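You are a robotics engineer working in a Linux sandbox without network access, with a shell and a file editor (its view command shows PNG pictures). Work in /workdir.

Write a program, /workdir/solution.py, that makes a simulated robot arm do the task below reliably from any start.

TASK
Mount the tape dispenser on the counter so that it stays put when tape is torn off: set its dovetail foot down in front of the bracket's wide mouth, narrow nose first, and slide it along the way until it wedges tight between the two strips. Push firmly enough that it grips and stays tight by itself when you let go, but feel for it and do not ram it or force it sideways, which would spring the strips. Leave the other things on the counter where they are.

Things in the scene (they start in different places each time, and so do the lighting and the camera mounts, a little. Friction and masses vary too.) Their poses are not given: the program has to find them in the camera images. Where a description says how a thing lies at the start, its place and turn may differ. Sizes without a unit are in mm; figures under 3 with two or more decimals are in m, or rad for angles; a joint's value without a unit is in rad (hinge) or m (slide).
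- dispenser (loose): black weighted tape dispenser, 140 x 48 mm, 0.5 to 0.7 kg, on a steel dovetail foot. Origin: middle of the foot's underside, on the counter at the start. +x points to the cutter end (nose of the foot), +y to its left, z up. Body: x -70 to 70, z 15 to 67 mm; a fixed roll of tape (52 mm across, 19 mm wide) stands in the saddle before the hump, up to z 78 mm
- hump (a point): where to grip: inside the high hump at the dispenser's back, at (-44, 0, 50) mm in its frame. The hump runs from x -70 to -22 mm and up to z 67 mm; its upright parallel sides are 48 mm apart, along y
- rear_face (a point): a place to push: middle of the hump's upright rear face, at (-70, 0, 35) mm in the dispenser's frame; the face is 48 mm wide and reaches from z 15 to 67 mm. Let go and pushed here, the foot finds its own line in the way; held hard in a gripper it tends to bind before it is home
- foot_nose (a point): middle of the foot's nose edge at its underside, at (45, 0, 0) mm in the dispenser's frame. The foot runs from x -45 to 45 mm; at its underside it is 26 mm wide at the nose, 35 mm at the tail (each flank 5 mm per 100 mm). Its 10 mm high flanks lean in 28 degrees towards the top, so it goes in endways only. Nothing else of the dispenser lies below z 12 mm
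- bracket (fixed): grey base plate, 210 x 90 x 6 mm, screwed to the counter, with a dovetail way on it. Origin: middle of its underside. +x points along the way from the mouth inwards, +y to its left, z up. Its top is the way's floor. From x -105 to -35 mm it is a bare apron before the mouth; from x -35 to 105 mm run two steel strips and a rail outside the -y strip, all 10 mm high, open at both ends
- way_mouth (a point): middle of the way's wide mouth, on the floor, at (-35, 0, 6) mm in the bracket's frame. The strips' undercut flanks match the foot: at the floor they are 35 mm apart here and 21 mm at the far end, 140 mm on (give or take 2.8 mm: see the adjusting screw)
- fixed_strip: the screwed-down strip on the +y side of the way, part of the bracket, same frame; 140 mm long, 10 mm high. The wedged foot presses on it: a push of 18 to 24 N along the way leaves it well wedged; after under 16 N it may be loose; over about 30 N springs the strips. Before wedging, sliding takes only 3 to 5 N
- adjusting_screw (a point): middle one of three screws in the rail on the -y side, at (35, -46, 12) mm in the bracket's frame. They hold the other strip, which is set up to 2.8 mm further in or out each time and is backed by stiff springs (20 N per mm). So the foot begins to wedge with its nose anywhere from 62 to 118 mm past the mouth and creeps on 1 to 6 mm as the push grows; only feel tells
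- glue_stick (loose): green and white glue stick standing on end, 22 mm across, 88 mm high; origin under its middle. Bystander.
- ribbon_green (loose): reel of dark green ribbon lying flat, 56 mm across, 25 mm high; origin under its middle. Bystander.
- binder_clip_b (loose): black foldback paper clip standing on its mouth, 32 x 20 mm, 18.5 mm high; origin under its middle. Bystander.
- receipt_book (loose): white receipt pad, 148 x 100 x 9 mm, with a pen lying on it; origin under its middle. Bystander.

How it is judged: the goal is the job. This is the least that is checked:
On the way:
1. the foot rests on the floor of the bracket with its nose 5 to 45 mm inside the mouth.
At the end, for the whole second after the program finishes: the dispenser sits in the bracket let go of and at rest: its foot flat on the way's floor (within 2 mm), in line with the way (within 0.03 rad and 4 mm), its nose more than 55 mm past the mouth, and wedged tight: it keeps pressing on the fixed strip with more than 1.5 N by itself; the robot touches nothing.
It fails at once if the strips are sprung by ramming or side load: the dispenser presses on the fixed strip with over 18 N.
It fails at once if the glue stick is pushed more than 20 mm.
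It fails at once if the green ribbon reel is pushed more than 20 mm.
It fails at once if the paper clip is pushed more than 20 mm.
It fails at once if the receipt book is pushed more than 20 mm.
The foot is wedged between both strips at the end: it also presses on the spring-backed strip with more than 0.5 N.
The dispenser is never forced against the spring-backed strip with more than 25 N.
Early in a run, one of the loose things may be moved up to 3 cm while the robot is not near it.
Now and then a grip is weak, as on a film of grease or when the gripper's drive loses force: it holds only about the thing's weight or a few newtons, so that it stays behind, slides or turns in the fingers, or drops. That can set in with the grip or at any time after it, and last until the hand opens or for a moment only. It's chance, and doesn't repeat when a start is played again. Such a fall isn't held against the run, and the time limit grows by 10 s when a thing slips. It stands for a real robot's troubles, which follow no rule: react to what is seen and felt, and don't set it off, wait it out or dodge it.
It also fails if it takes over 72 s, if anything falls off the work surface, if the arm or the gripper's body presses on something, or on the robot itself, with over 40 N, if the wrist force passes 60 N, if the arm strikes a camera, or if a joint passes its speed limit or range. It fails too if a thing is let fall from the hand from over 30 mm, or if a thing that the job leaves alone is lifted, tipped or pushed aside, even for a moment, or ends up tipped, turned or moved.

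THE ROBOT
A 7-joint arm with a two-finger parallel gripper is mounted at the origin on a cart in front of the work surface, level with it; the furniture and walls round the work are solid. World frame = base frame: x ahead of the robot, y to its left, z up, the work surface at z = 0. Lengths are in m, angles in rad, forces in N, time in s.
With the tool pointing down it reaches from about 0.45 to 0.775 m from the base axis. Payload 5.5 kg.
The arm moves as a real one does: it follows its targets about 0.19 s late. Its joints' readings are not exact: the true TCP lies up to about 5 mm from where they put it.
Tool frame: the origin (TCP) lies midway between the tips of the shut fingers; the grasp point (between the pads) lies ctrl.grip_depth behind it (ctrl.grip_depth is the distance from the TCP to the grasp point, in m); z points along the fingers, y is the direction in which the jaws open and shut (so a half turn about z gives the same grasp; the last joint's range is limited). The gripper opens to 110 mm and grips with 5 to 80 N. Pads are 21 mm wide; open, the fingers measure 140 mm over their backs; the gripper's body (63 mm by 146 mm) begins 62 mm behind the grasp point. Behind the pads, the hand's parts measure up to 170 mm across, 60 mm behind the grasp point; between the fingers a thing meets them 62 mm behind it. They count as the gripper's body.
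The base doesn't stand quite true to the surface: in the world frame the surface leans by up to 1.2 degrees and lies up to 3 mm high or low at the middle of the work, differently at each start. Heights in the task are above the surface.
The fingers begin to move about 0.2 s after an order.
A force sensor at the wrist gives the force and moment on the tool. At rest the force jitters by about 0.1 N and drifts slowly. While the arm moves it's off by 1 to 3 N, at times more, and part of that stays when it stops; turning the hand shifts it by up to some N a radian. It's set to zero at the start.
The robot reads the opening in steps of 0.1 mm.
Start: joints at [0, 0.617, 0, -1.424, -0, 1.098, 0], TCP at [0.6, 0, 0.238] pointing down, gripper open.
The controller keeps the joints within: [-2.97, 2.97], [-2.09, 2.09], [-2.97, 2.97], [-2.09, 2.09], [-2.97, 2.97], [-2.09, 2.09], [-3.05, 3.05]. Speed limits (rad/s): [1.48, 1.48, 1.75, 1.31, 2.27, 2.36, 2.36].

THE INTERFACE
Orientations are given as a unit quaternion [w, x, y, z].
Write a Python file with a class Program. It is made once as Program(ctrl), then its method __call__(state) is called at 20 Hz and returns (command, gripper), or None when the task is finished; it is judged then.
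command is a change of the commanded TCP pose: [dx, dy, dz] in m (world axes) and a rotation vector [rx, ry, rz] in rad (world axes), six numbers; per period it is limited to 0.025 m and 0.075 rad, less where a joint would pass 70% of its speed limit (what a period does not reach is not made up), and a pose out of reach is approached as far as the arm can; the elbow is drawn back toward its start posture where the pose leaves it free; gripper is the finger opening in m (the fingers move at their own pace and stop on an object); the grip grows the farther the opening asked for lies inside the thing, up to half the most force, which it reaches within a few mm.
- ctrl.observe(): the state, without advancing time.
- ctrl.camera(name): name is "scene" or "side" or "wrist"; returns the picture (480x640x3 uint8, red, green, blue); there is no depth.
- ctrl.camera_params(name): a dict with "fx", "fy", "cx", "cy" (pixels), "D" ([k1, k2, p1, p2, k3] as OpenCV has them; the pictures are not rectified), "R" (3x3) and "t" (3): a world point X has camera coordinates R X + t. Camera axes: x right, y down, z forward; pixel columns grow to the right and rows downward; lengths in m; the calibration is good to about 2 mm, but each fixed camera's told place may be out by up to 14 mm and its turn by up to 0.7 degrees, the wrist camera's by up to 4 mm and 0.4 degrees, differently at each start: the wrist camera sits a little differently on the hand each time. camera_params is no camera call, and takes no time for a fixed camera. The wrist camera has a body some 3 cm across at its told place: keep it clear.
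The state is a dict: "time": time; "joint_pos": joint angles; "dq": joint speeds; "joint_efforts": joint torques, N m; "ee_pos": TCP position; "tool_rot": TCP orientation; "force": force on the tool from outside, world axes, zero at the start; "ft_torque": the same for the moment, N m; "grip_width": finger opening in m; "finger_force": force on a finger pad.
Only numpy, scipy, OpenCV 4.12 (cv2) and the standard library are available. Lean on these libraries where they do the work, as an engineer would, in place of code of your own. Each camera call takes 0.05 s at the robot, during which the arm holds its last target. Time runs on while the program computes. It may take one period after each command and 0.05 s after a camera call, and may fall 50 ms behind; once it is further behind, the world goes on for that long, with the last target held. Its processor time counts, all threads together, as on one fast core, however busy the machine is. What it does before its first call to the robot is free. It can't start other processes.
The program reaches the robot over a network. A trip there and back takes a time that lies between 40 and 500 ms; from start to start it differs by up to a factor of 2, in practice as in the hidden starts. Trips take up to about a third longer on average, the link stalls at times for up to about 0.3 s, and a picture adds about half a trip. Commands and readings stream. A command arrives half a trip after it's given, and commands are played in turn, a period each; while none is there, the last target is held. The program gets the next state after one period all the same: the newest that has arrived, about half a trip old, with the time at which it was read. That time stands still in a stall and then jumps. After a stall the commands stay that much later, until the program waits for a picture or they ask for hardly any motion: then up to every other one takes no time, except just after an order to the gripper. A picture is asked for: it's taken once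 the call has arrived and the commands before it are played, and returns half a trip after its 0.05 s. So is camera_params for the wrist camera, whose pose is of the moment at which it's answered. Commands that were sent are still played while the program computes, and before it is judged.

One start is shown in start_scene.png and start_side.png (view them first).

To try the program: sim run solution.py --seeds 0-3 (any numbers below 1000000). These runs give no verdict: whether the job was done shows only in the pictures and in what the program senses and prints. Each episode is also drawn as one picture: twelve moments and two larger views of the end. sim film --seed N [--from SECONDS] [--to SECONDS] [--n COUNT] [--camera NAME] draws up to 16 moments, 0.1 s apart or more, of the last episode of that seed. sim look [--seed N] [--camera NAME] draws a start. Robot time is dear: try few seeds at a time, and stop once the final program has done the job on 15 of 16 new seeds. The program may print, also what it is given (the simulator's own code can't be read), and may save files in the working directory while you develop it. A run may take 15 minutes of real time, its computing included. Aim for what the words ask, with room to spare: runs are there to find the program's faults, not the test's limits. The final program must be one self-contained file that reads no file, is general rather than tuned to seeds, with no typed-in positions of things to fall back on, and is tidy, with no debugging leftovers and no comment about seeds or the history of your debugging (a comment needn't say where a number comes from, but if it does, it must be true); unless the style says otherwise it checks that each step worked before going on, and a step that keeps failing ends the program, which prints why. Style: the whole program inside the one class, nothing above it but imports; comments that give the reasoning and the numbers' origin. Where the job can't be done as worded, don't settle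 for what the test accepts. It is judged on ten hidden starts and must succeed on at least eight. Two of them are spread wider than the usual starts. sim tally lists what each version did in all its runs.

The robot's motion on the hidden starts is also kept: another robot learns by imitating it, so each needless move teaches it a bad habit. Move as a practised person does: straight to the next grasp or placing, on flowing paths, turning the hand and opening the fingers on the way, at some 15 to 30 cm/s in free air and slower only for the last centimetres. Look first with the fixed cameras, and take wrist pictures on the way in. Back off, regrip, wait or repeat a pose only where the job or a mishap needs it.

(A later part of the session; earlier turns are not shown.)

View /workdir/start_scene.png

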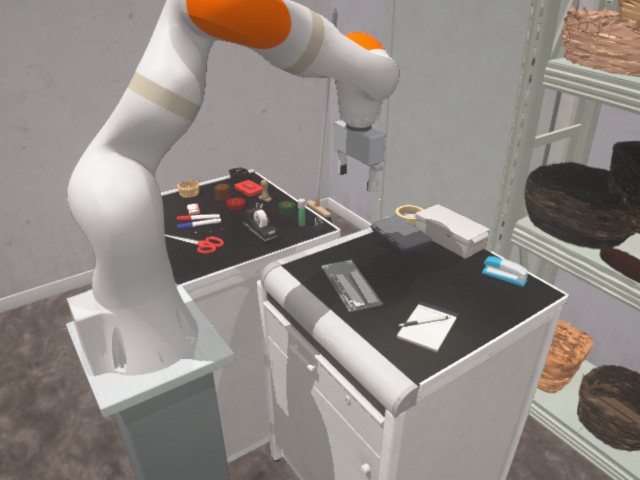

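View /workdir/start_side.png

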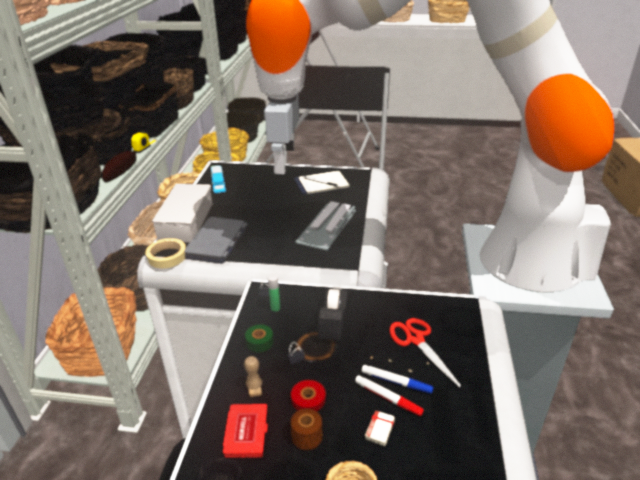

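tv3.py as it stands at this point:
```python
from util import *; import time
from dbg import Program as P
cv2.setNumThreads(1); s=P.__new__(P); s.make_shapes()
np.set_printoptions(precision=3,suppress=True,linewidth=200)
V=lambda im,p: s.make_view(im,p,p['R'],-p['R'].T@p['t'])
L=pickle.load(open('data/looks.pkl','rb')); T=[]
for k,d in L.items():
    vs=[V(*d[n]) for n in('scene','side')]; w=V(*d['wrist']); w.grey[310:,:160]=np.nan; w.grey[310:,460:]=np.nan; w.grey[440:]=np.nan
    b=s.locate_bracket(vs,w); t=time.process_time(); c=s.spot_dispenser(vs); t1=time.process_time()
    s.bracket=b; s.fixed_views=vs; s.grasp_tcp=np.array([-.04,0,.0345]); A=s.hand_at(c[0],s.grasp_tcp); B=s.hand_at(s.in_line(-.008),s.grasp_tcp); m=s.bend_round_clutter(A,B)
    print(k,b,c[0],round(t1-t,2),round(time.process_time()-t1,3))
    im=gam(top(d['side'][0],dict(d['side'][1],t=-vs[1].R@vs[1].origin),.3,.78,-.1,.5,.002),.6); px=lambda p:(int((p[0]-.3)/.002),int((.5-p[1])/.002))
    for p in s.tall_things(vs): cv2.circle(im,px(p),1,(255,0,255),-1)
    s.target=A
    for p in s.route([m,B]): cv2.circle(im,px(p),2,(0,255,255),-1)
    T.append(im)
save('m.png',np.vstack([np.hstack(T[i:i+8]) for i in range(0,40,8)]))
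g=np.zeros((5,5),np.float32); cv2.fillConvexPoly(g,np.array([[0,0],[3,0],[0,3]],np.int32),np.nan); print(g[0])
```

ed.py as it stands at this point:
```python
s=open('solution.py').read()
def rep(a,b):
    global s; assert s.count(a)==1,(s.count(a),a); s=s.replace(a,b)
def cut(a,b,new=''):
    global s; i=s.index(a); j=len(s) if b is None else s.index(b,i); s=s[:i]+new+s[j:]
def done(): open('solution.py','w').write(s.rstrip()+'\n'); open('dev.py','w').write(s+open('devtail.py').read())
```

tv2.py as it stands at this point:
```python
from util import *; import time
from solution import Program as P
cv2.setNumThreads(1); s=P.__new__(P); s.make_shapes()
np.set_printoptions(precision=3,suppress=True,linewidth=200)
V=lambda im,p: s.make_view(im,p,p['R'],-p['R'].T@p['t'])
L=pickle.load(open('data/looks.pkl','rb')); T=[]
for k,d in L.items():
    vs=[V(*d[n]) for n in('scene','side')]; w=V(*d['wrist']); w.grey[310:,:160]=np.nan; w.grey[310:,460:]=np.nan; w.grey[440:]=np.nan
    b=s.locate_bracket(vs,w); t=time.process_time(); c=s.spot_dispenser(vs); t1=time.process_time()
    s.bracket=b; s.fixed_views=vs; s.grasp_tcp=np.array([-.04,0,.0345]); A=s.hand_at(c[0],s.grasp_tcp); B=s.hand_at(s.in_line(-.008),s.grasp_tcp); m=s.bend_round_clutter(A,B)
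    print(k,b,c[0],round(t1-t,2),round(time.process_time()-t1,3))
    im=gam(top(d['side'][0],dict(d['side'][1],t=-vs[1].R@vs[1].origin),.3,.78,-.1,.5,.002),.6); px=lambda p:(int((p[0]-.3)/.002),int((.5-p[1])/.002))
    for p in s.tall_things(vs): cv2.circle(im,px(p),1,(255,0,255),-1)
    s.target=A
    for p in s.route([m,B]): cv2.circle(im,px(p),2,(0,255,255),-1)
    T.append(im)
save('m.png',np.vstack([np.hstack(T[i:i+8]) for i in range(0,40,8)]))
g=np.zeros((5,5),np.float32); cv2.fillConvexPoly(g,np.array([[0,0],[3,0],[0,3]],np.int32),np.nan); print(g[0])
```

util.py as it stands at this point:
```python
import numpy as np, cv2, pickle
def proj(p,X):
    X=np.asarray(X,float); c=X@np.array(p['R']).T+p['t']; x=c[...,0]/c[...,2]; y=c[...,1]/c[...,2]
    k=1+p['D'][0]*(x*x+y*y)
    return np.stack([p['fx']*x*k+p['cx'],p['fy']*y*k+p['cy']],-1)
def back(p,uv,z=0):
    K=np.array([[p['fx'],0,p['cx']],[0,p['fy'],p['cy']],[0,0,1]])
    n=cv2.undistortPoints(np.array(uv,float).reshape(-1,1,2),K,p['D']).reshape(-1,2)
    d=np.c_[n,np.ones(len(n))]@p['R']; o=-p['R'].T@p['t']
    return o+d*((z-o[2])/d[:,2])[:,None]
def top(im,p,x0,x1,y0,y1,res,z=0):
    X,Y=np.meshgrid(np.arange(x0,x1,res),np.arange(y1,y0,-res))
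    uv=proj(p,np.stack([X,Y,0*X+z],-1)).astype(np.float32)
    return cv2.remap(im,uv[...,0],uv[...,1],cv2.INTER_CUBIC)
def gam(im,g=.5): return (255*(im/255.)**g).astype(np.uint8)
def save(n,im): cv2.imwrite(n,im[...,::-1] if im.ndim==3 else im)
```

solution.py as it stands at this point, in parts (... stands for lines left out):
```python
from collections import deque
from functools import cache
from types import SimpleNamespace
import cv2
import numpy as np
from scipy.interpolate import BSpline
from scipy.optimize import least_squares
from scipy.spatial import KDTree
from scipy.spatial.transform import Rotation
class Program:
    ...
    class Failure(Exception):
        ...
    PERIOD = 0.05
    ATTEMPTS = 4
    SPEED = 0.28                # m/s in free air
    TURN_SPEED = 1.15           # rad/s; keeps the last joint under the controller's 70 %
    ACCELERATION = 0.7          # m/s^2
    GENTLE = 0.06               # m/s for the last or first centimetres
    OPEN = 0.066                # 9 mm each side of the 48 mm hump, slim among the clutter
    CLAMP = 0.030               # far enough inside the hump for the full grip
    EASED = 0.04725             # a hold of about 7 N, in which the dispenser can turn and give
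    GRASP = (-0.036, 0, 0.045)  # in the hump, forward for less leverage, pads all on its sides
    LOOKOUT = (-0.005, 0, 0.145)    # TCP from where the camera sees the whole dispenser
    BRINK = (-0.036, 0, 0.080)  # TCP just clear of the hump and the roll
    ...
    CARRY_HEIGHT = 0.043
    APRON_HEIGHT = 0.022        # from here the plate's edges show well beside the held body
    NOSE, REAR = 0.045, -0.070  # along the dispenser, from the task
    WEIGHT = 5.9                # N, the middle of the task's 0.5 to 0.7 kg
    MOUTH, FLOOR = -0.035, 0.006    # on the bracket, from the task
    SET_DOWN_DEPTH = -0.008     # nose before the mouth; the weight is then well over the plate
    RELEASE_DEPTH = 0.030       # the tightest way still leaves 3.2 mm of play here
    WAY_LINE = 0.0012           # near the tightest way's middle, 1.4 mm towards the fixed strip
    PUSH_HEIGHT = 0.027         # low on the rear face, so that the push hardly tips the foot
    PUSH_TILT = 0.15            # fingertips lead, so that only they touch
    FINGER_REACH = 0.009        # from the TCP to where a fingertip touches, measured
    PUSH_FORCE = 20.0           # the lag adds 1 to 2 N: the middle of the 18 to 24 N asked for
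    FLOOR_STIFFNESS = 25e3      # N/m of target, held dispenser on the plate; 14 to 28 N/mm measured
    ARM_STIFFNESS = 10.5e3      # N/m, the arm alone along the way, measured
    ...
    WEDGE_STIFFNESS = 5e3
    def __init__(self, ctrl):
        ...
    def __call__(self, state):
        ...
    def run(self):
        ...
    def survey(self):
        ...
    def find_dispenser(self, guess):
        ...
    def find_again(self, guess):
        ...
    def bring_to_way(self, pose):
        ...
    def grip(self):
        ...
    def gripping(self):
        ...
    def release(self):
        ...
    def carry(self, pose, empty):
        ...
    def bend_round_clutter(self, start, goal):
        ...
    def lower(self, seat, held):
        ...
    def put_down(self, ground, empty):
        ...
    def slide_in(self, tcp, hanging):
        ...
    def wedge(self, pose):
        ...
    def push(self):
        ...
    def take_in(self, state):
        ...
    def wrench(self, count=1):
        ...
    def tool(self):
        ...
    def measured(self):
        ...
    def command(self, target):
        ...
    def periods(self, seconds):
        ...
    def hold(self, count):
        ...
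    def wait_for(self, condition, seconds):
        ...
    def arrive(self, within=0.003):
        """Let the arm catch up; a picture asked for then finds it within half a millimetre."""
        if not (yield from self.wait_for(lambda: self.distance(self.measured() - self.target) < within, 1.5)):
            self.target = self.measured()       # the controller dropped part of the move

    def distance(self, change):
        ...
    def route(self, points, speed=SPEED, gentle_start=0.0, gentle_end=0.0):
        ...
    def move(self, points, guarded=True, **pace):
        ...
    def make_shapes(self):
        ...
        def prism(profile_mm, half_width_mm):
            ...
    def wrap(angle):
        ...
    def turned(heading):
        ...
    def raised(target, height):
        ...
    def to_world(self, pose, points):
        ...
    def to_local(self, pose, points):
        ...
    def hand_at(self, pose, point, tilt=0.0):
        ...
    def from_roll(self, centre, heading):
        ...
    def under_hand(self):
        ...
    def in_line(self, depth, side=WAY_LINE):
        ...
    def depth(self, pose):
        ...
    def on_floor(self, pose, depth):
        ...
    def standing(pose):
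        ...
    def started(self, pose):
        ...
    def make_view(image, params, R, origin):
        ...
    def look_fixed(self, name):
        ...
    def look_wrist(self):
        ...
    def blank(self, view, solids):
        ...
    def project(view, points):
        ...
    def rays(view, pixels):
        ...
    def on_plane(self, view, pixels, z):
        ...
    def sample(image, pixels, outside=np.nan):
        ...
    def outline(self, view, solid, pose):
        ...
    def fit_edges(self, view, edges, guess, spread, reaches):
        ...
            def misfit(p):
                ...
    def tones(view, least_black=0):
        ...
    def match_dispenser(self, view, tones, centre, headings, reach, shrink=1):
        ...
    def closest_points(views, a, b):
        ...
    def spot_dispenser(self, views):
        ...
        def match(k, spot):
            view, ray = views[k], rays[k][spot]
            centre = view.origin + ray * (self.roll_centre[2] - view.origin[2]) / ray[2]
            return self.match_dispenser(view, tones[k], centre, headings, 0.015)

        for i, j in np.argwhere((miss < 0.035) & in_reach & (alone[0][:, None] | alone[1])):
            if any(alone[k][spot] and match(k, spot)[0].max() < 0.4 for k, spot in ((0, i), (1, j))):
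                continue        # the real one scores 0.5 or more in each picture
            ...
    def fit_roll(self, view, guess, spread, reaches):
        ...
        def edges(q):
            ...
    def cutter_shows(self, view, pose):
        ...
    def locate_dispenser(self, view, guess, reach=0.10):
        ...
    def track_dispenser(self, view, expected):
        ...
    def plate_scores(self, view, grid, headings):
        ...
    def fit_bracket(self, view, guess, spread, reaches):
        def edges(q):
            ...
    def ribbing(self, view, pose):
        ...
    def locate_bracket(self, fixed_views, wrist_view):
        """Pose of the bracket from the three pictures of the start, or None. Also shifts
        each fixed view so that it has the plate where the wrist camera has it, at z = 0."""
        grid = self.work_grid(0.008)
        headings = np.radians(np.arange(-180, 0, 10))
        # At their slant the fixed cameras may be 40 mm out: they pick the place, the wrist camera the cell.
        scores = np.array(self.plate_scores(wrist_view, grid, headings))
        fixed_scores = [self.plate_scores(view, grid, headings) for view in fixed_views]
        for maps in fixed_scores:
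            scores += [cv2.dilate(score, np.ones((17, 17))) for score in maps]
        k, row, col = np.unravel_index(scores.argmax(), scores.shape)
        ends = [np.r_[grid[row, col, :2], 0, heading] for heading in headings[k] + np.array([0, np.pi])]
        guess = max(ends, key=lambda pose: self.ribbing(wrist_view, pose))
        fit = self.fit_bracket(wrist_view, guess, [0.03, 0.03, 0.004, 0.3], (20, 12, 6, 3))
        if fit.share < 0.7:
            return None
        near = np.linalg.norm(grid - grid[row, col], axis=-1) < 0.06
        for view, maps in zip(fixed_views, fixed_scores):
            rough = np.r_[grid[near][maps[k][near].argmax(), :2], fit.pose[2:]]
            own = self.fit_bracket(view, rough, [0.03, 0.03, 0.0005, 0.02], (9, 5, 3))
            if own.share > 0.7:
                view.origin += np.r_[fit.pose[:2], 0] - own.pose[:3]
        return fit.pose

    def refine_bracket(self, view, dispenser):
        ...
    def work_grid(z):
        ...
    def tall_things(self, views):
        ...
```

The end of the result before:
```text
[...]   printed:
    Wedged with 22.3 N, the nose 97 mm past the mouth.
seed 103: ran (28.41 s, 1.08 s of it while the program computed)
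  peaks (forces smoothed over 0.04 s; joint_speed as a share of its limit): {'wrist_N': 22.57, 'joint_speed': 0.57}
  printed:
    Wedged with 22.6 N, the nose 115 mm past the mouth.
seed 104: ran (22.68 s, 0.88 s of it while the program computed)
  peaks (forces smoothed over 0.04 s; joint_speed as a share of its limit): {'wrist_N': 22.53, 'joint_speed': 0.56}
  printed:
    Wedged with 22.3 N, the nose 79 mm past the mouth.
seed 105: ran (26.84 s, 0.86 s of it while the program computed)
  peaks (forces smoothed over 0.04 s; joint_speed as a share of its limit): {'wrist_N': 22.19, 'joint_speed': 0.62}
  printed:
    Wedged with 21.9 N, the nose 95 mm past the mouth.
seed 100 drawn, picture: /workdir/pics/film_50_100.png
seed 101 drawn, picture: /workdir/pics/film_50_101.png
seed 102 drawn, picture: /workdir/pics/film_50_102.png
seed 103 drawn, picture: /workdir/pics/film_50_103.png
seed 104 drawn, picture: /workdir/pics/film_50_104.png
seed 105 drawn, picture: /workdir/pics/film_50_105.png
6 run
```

```bash
cd /workdir; sed -e 's/^        guess = max(ends.*/&\n        print("END",*["%.4f %.2f"%(self.ribbing(wrist_view,e),self.fit_bracket(wrist_view,e,[0.03,0.03,0.004,0.3],(20,12,6,3)).share) for e in ends],end=" ")/' solution.py > dbg.py; python3 tv3.py | awk '/END/{printf "%.4f %s %s seed%s\n",$2-$4,$3,$5,$6}' | sort -n | paste - - - -
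sim film --seed 100 --from 5 --to 25 --n 2 --camera side; python3 -c "
import cv2,glob,os; f=max(glob.glob('pics/*'),key=os.path.getmtime); print(f,cv2.imread(f).shape)"
```

View /workdir/pics/film_50_103.png

```text
0.0051 1.00 0.91 seed			
picture: /workdir/pics/part_3_100.png
pics/part_3_100.png (450, 1200, 3)
Traceback (most recent call last):
  File "/workdir/tv3.py", line 9, in <module>
    b=s.locate_bracket(vs,w); t=time.process_time(); c=s.spot_dispenser(vs); t1=time.process_time()
                                                       ~~~~~~~~~~~~~~~~^^^^
  File "/workdir/dbg.py", line 723, in spot_dispenser
    leaning = 0.12 * np.cos(headings - self.bracket[3])
                                       ^^^^^^^^^^^^
AttributeError: 'Program' object has no attribute 'bracket'
```

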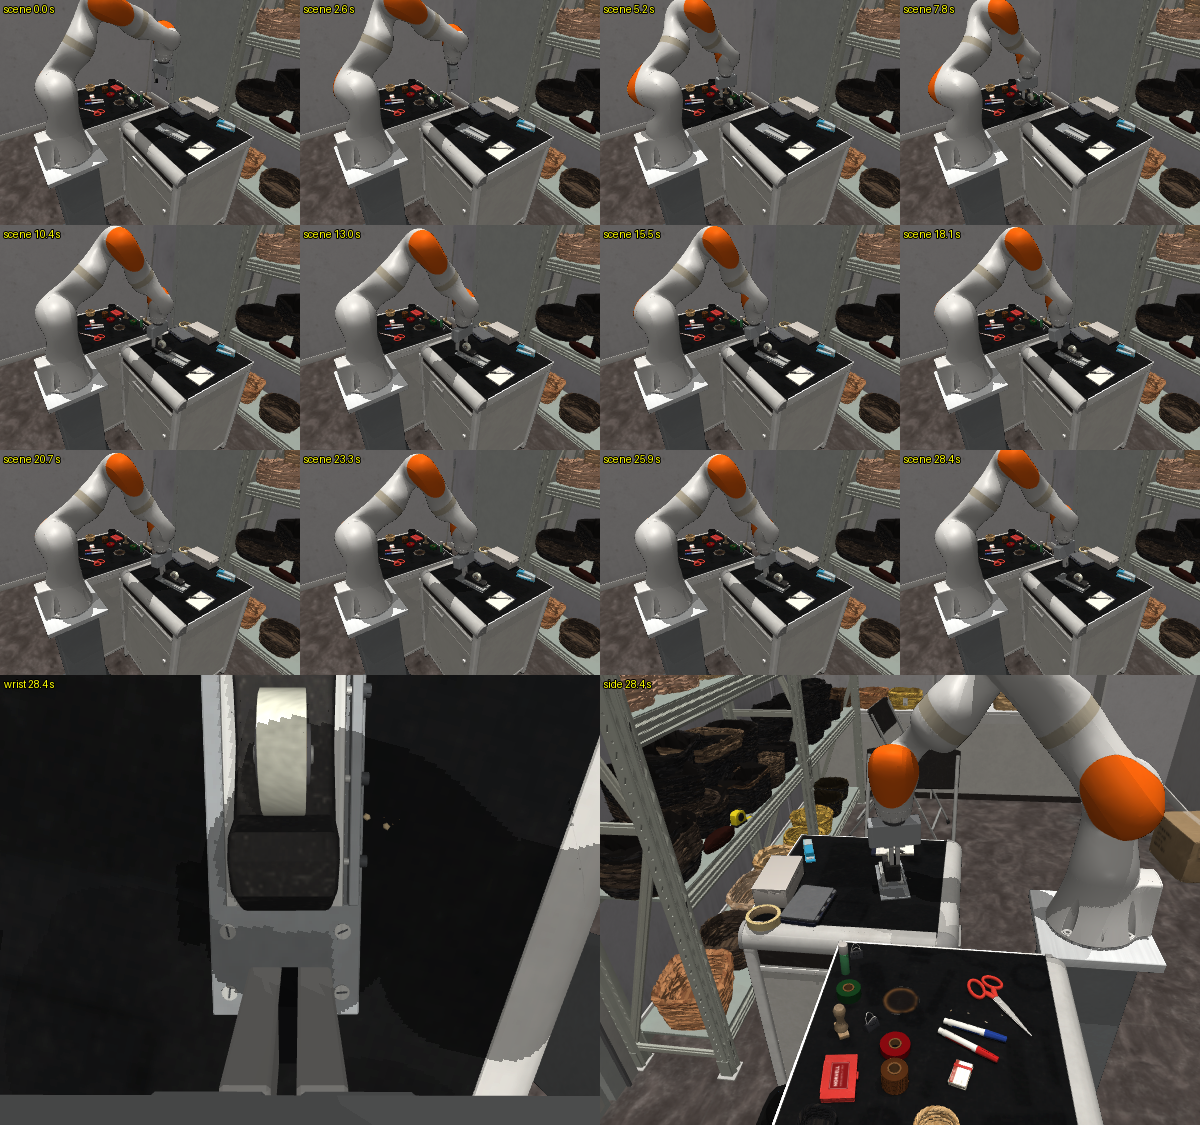

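```bash
cd /workdir; sed -i 's/b=s.locate_bracket(vs,w);/b=s.bracket=s.locate_bracket(vs,w);/' tv2.py tv3.py; python3 tv3.py | awk '/END/{printf "%.4f %s %s seed%s\n",$2-$4,$3,$5,$6}' | sort -n | paste - - - -
```

```text
0.0017 1.00 0.89 seed25	0.0022 1.00 0.90 seed12	0.0032 1.00 0.90 seed16	0.0048 1.00 0.90 seed29
0.0050 1.00 0.91 seed34	0.0051 1.00 0.87 seed10	0.0051 1.00 0.91 seed1	0.0053 1.00 0.91 seed7
0.0055 1.00 0.86 seed18	0.0057 1.00 0.81 seed3	0.0057 1.00 0.95 seed17	0.0058 1.00 0.86 seed4
0.0059 1.00 0.99 seed31	0.0063 1.00 0.93 seed37	0.0073 1.00 0.90 seed6	0.0074 1.00 0.89 seed24
0.0075 1.00 0.91 seed22	0.0078 1.00 0.86 seed30	0.0078 1.00 0.90 seed19	0.0079 1.00 0.75 seed20
0.0082 1.00 0.90 seed15	0.0084 1.00 0.89 seed27	0.0087 1.00 0.90 seed13	0.0088 1.00 0.91 seed40
0.0088 1.00 0.92 seed2	0.0088 1.00 1.00 seed36	0.0090 1.00 0.74 seed38	0.0091 1.00 0.90 seed28
0.0093 1.00 0.90 seed21	0.0093 1.00 0.90 seed23	0.0094 1.00 0.89 seed5	0.0096 1.00 0.90 seed9
0.0097 1.00 0.90 seed11	0.0098 1.00 0.73 seed32	0.0100 1.00 0.77 seed14	0.0100 1.00 0.92 seed35
0.0102 1.00 0.86 seed8	0.0105 1.00 0.83 seed26	0.0113 1.00 0.89 seed33	0.0133 1.00 0.91 seed39
```

```bash
cd /workdir; python3 - <<'E'
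from ed import *
cut("        guess = max(ends","        if fit.share < 0.7:","""        # Which end is the apron: its outline is the clean one, and the strips lie at the other.
        fits = [self.fit_bracket(wrist_view, end, [0.03, 0.03, 0.004, 0.3], (20, 12, 6, 3)) for end in ends]
        fit = max(fits, key=lambda fit: fit.share + 25 * self.ribbing(wrist_view, fit.pose))
""")
rep("Let the arm catch up; a picture asked for then finds it within half a millimetre.","Let the arm nearly catch up; it closes most of the rest while the next order travels.")
rep("# the real one scores 0.5 or more in each picture","# too unlike the roll to be worth matching in the other picture")
done()
E
python3 tv2.py | tr -d '[]' | awk 'NF>10{n++; if($5>-1||$5<-2.2||$7>.36||$7<.17||$9>0) print "BAD",$0} END{print n" checked"}' | tee chk.txt; grep -q BAD chk.txt || sim run solution.py --seeds 200-207 | grep -v printed
```

```text
40 checked
seed 200: ran (27.49 s, 1.19 s of it while the program computed)
  peaks (forces smoothed over 0.04 s; joint_speed as a share of its limit): {'wrist_N': 21.53, 'joint_speed': 0.6}
    Wedged with 21.7 N, the nose 90 mm past the mouth.
seed 201: ran (26.97 s, 1.11 s of it while the program computed)
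  peaks (forces smoothed over 0.04 s; joint_speed as a share of its limit): {'wrist_N': 22.48, 'joint_speed': 0.63}
    Wedged with 22.7 N, the nose 94 mm past the mouth.
seed 202: ran (26.85 s, 1.04 s of it while the program computed)
  peaks (forces smoothed over 0.04 s; joint_speed as a share of its limit): {'wrist_N': 22.95, 'joint_speed': 0.62}
    Wedged with 22.8 N, the nose 98 mm past the mouth.
seed 203: ran (24.47 s, 1.0 s of it while the program computed)
  peaks (forces smoothed over 0.04 s; joint_speed as a share of its limit): {'wrist_N': 22.52, 'joint_speed': 0.58}
    Wedged with 22.5 N, the nose 72 mm past the mouth.
seed 204: ran (29.02 s, 0.95 s of it while the program computed)
  peaks (forces smoothed over 0.04 s; joint_speed as a share of its limit): {'wrist_N': 21.93, 'joint_speed': 0.58}
    Wedged with 22.0 N, the nose 111 mm past the mouth.
seed 205: ran (28.02 s, 0.8 s of it while the program computed)
  peaks (forces smoothed over 0.04 s; joint_speed as a share of its limit): {'wrist_N': 21.64, 'joint_speed': 0.6}
    Wedged with 22.0 N, the nose 113 mm past the mouth.
seed 206: ran (32.07 s, 1.5 s of it while the program computed)
  peaks (forces smoothed over 0.04 s; joint_speed as a share of its limit): {'wrist_N': 21.85, 'joint_speed': 0.52}
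    Wedged with 21.9 N, the nose 116 mm past the mouth.
seed 207: ran (26.85 s, 0.92 s of it while the program computed)
  peaks (forces smoothed over 0.04 s; joint_speed as a share of its limit): {'wrist_N': 21.38, 'joint_speed': 0.61}
    Wedged with 21.3 N, the nose 95 mm past the mouth.
seed 200 drawn, picture: /workdir/pics/film_58_200.png
seed 201 drawn, picture: /workdir/pics/film_58_201.png
seed 202 drawn, picture: /workdir/pics/film_58_202.png
seed 203 drawn, picture: /workdir/pics/film_58_203.png
seed 204 drawn, picture: /workdir/pics/film_58_204.png
seed 205 drawn, picture: /workdir/pics/film_58_205.png
seed 206 drawn, picture: /workdir/pics/film_58_206.png
seed 207 drawn, picture: /workdir/pics/film_58_207.png
8 run
```

```bash
cd /workdir; sim run solution.py --seeds 208-215 | grep -v -e printed -e drawn
cat > chk.py <<'E'
import subprocess,cv2,numpy as np,glob
from util import gam
T=[];W=[]
for s in range(200,216):
    f=subprocess.check_output(f'sim film --seed {s} --from 0 --to 22 --n 2 --camera side',shell=True,text=True).split()[-1]
    im=gam(cv2.imread(f),.6); a,b=im[130:450,160:400],im[130:450,760:1000]
    t=np.hstack([b,np.clip(cv2.absdiff(a,b).astype(int)*3,0,255).astype(np.uint8)]); cv2.putText(t,str(s),(5,20),0,.7,(0,255,255),2); T.append(t)
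    w=gam(cv2.imread(sorted(glob.glob(f'pics/film_*_{s}.png'))[-1])[675:1125,180:420],.6); cv2.putText(w,str(s),(5,20),0,.7,(0,255,255),2); W.append(w)
cv2.imwrite('m.png',np.vstack([np.hstack(T[i:i+4]) for i in range(0,16,4)])); cv2.imwrite('m2.png',np.vstack([np.hstack(W[:8]),np.hstack(W[8:])]))
E
python3 chk.py
```

View /workdir/m.png

View /workdir/m2.png

```text
seed 208: ran (22.32 s, 0.88 s of it while the program computed)
  peaks (forces smoothed over 0.04 s; joint_speed as a share of its limit): {'wrist_N': 22.19, 'joint_speed': 0.62}
    Wedged with 22.3 N, the nose 78 mm past the mouth.
seed 209: ran (24.27 s, 0.86 s of it while the program computed)
  peaks (forces smoothed over 0.04 s; joint_speed as a share of its limit): {'wrist_N': 20.97, 'joint_speed': 0.59}
    Wedged with 21.1 N, the nose 79 mm past the mouth.
seed 210: ran (27.16 s, 1.13 s of it while the program computed)
  peaks (forces smoothed over 0.04 s; joint_speed as a share of its limit): {'wrist_N': 21.86, 'joint_speed': 0.57}
    Wedged with 21.8 N, the nose 88 mm past the mouth.
seed 211: ran (23.32 s, 1.06 s of it while the program computed)
  peaks (forces smoothed over 0.04 s; joint_speed as a share of its limit): {'wrist_N': 23.96, 'joint_speed': 0.6}
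    Wedged with 23.5 N, the nose 66 mm past the mouth.
seed 212: ran (26.97 s, 0.94 s of it while the program computed)
  peaks (forces smoothed over 0.04 s; joint_speed as a share of its limit): {'wrist_N': 37.72, 'joint_speed': 0.62}
    Trying again: the bracket does not show beside the dispenser.
    Trying again: the bracket does not show beside the dispenser.
    Trying again: the bracket does not show beside the dispenser.
    Stopped: the foot is not in the way after 4 tries: the bracket does not show beside the dispenser
seed 213: ran (23.64 s, 1.12 s of it while the program computed)
  peaks (forces smoothed over 0.04 s; joint_speed as a share of its limit): {'wrist_N': 22.33, 'joint_speed': 0.59}
    Wedged with 22.3 N, the nose 74 mm past the mouth.
seed 214: ran (27.25 s, 0.95 s of it while the program computed)
  peaks (forces smoothed over 0.04 s; joint_speed as a share of its limit): {'wrist_N': 20.35, 'joint_speed': 0.57}
    Trying again: the dispenser slipped on the way.
    Wedged with 20.1 N, the nose 75 mm past the mouth.
seed 215: ran (28.52 s, 0.81 s of it while the program computed)
  peaks (forces smoothed over 0.04 s; joint_speed as a share of its limit): {'wrist_N': 24.38, 'joint_speed': 0.58}
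    Wedged with 23.9 N, the nose 118 mm past the mouth.
8 run
```

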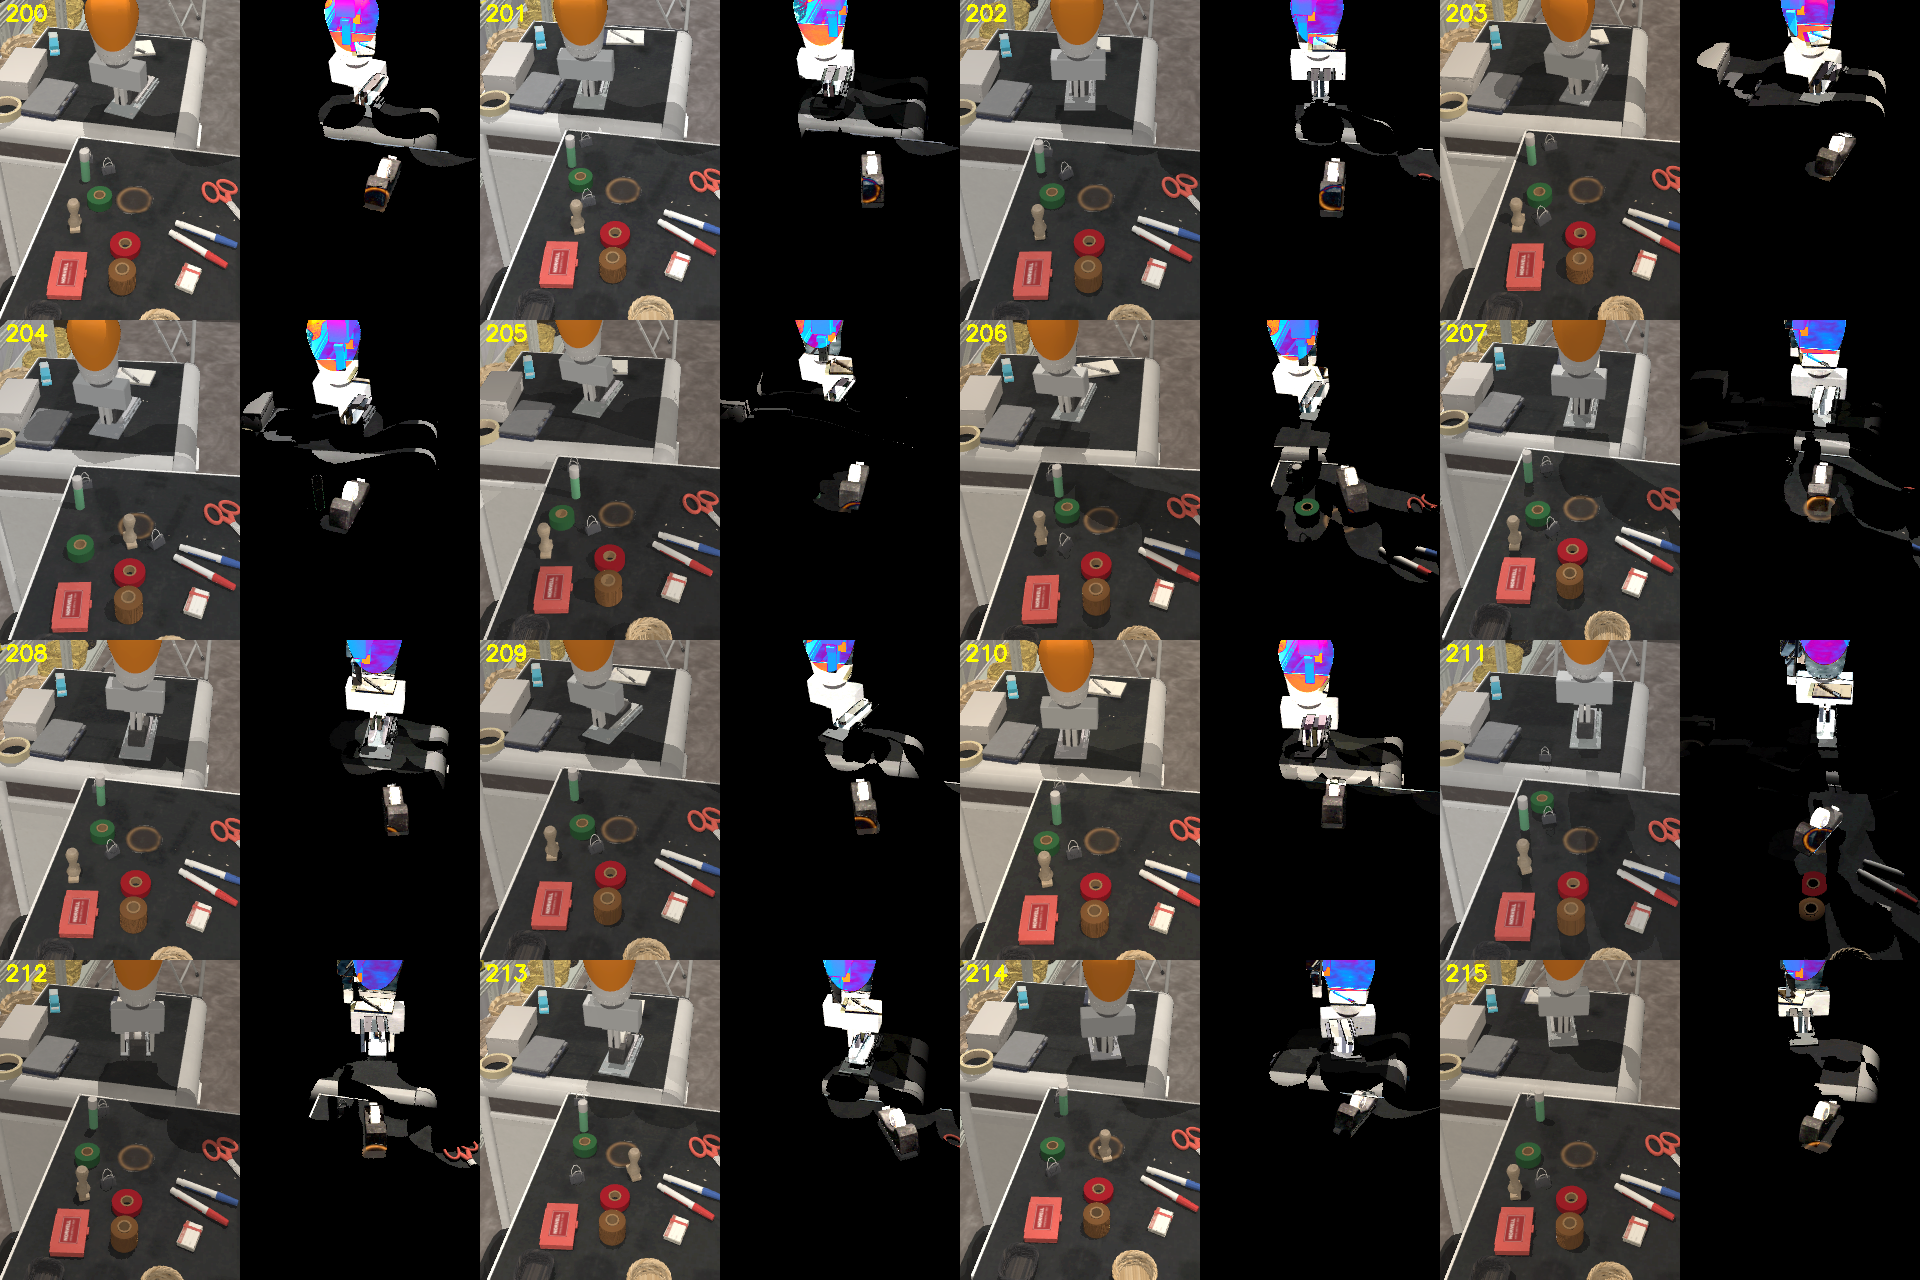

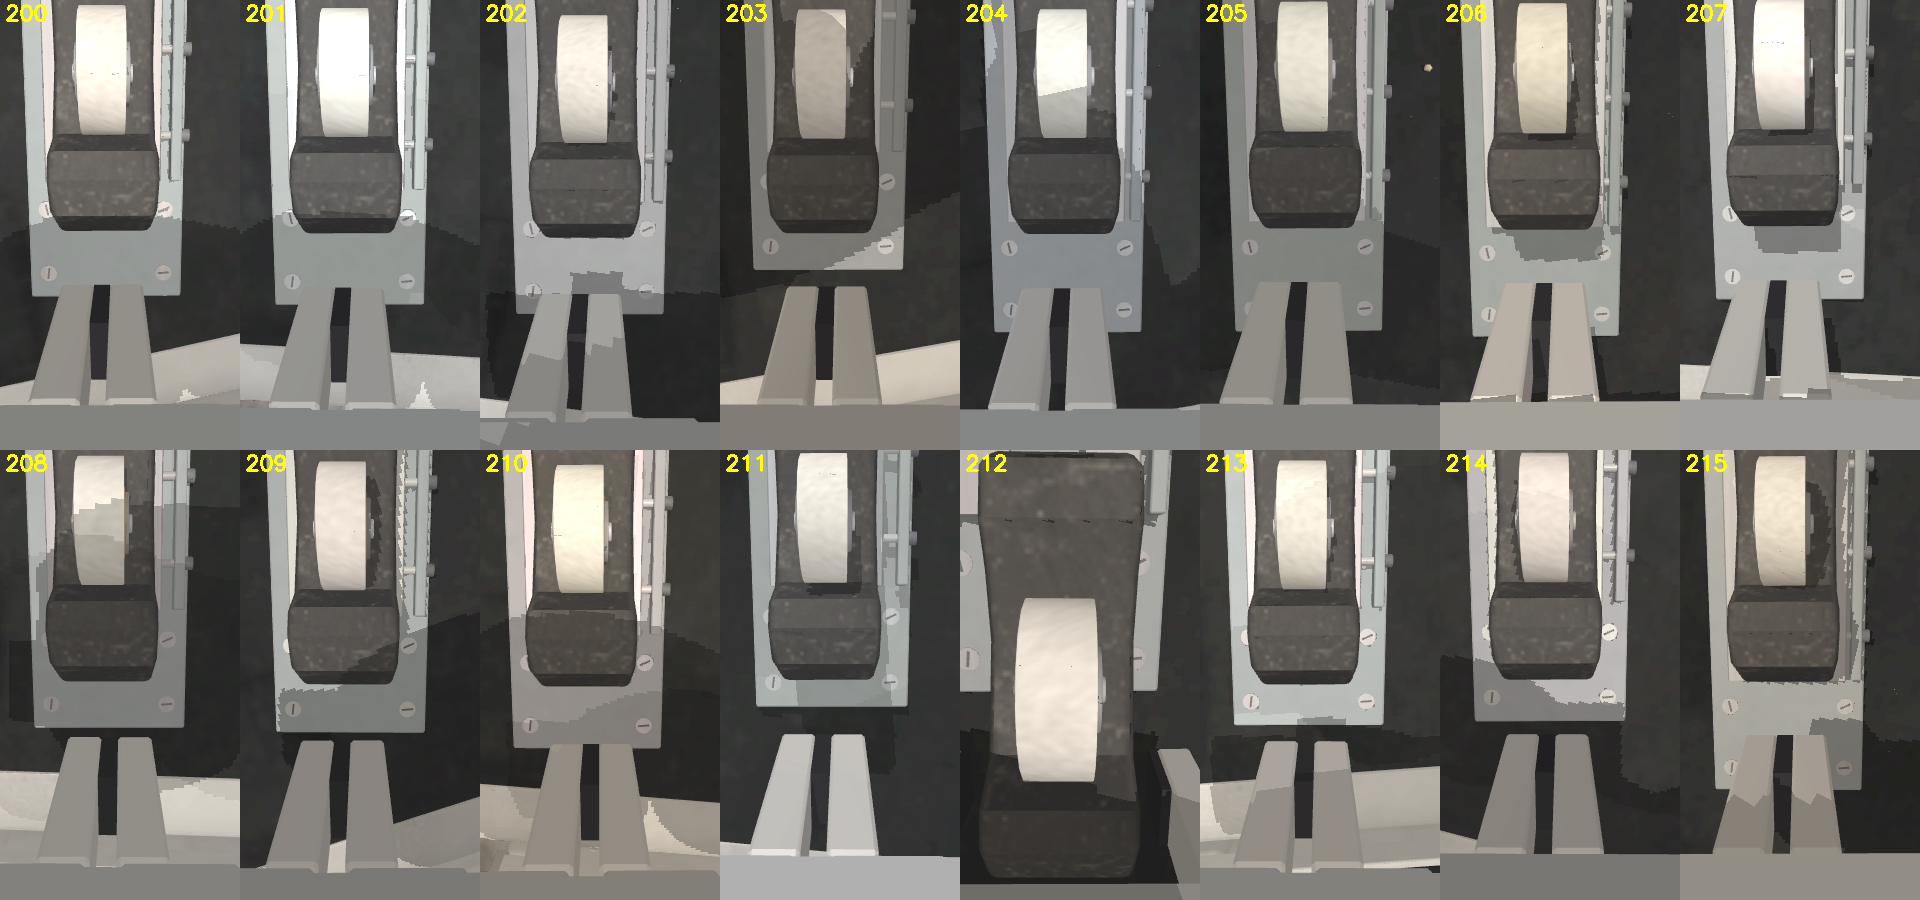

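```bash
cd /workdir && sim tally | tail -60; python3 - <<'E'
import ast
t=ast.parse(open('solution.py').read())
print([type(n).__name__ for n in t.body])
E
grep -n -i -E "seed|debug|open\(|pickle|imwrite|print\(" solution.py; ls -l solution.py; wc -l solution.py
```

```text
versions 1-12: 34 runs
version 13, inj.py: 1 runs, on seeds 8; peak wrist force 24 N, highest fall 12 mm, largest shift of a thing to be left alone 0 mm
version 14, inj.py: 1 runs, on seeds 9; peak wrist force 24 N, highest fall 0 mm, largest shift of a thing to be left alone 0 mm
version 15, dev.py: 1 runs, on seeds 16; peak wrist force 22 N, highest fall 0 mm, largest shift of a thing to be left alone 0 mm
version 16, inj.py: 1 runs, on seeds 7; peak wrist force 47 N, highest fall 0 mm, largest shift of a thing to be left alone 0 mm
version 17, inj.py: 1 runs, on seeds 10; peak wrist force 22 N, highest fall 0 mm, largest shift of a thing to be left alone 0 mm
version 18, inj.py: 1 runs, on seeds 11; peak wrist force 10 N, highest fall 2 mm, largest shift of a thing to be left alone 0 mm
version 19, inj.py: 1 runs, on seeds 11; peak wrist force 22 N, highest fall 2 mm, largest shift of a thing to be left alone 0 mm
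version 20, inj.py: 1 runs, on seeds 7; peak wrist force 21 N, highest fall 0 mm, largest shift of a thing to be left alone 0 mm
version 21, inj.py: 1 runs, on seeds 36; peak wrist force 22 N, highest fall 0 mm, largest shift of a thing to be left alone 0 mm
version 22, inj.py: 1 runs, on seeds 10; peak wrist force 2 N, highest fall 0 mm, largest shift of a thing to be left alone 0 mm
version 23, solution.py: 6 runs, on seeds 100-105; peak wrist force 23 N, highest fall 0 mm, largest shift of a thing to be left alone 0 mm
version 24, solution.py as it stands: 16 runs, on seeds 200-215; peak wrist force 38 N, highest fall 0 mm, largest shift of a thing to be left alone 0 mm
['ImportFrom', 'ImportFrom', 'ImportFrom', 'Import', 'Import', 'ImportFrom', 'ImportFrom', 'ImportFrom', 'ImportFrom', 'ClassDef']
81:            print(f"Stopped: {failure}")
95:            print(f"Trying again: {trouble}.")
353:                print(f"Wedged with {force:.1f} N, the nose {1000 * self.depth(pose):.0f} mm past the mouth"
-rw-r--r-- 1 agent agent 49140 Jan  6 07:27 solution.py
880 solution.py
```

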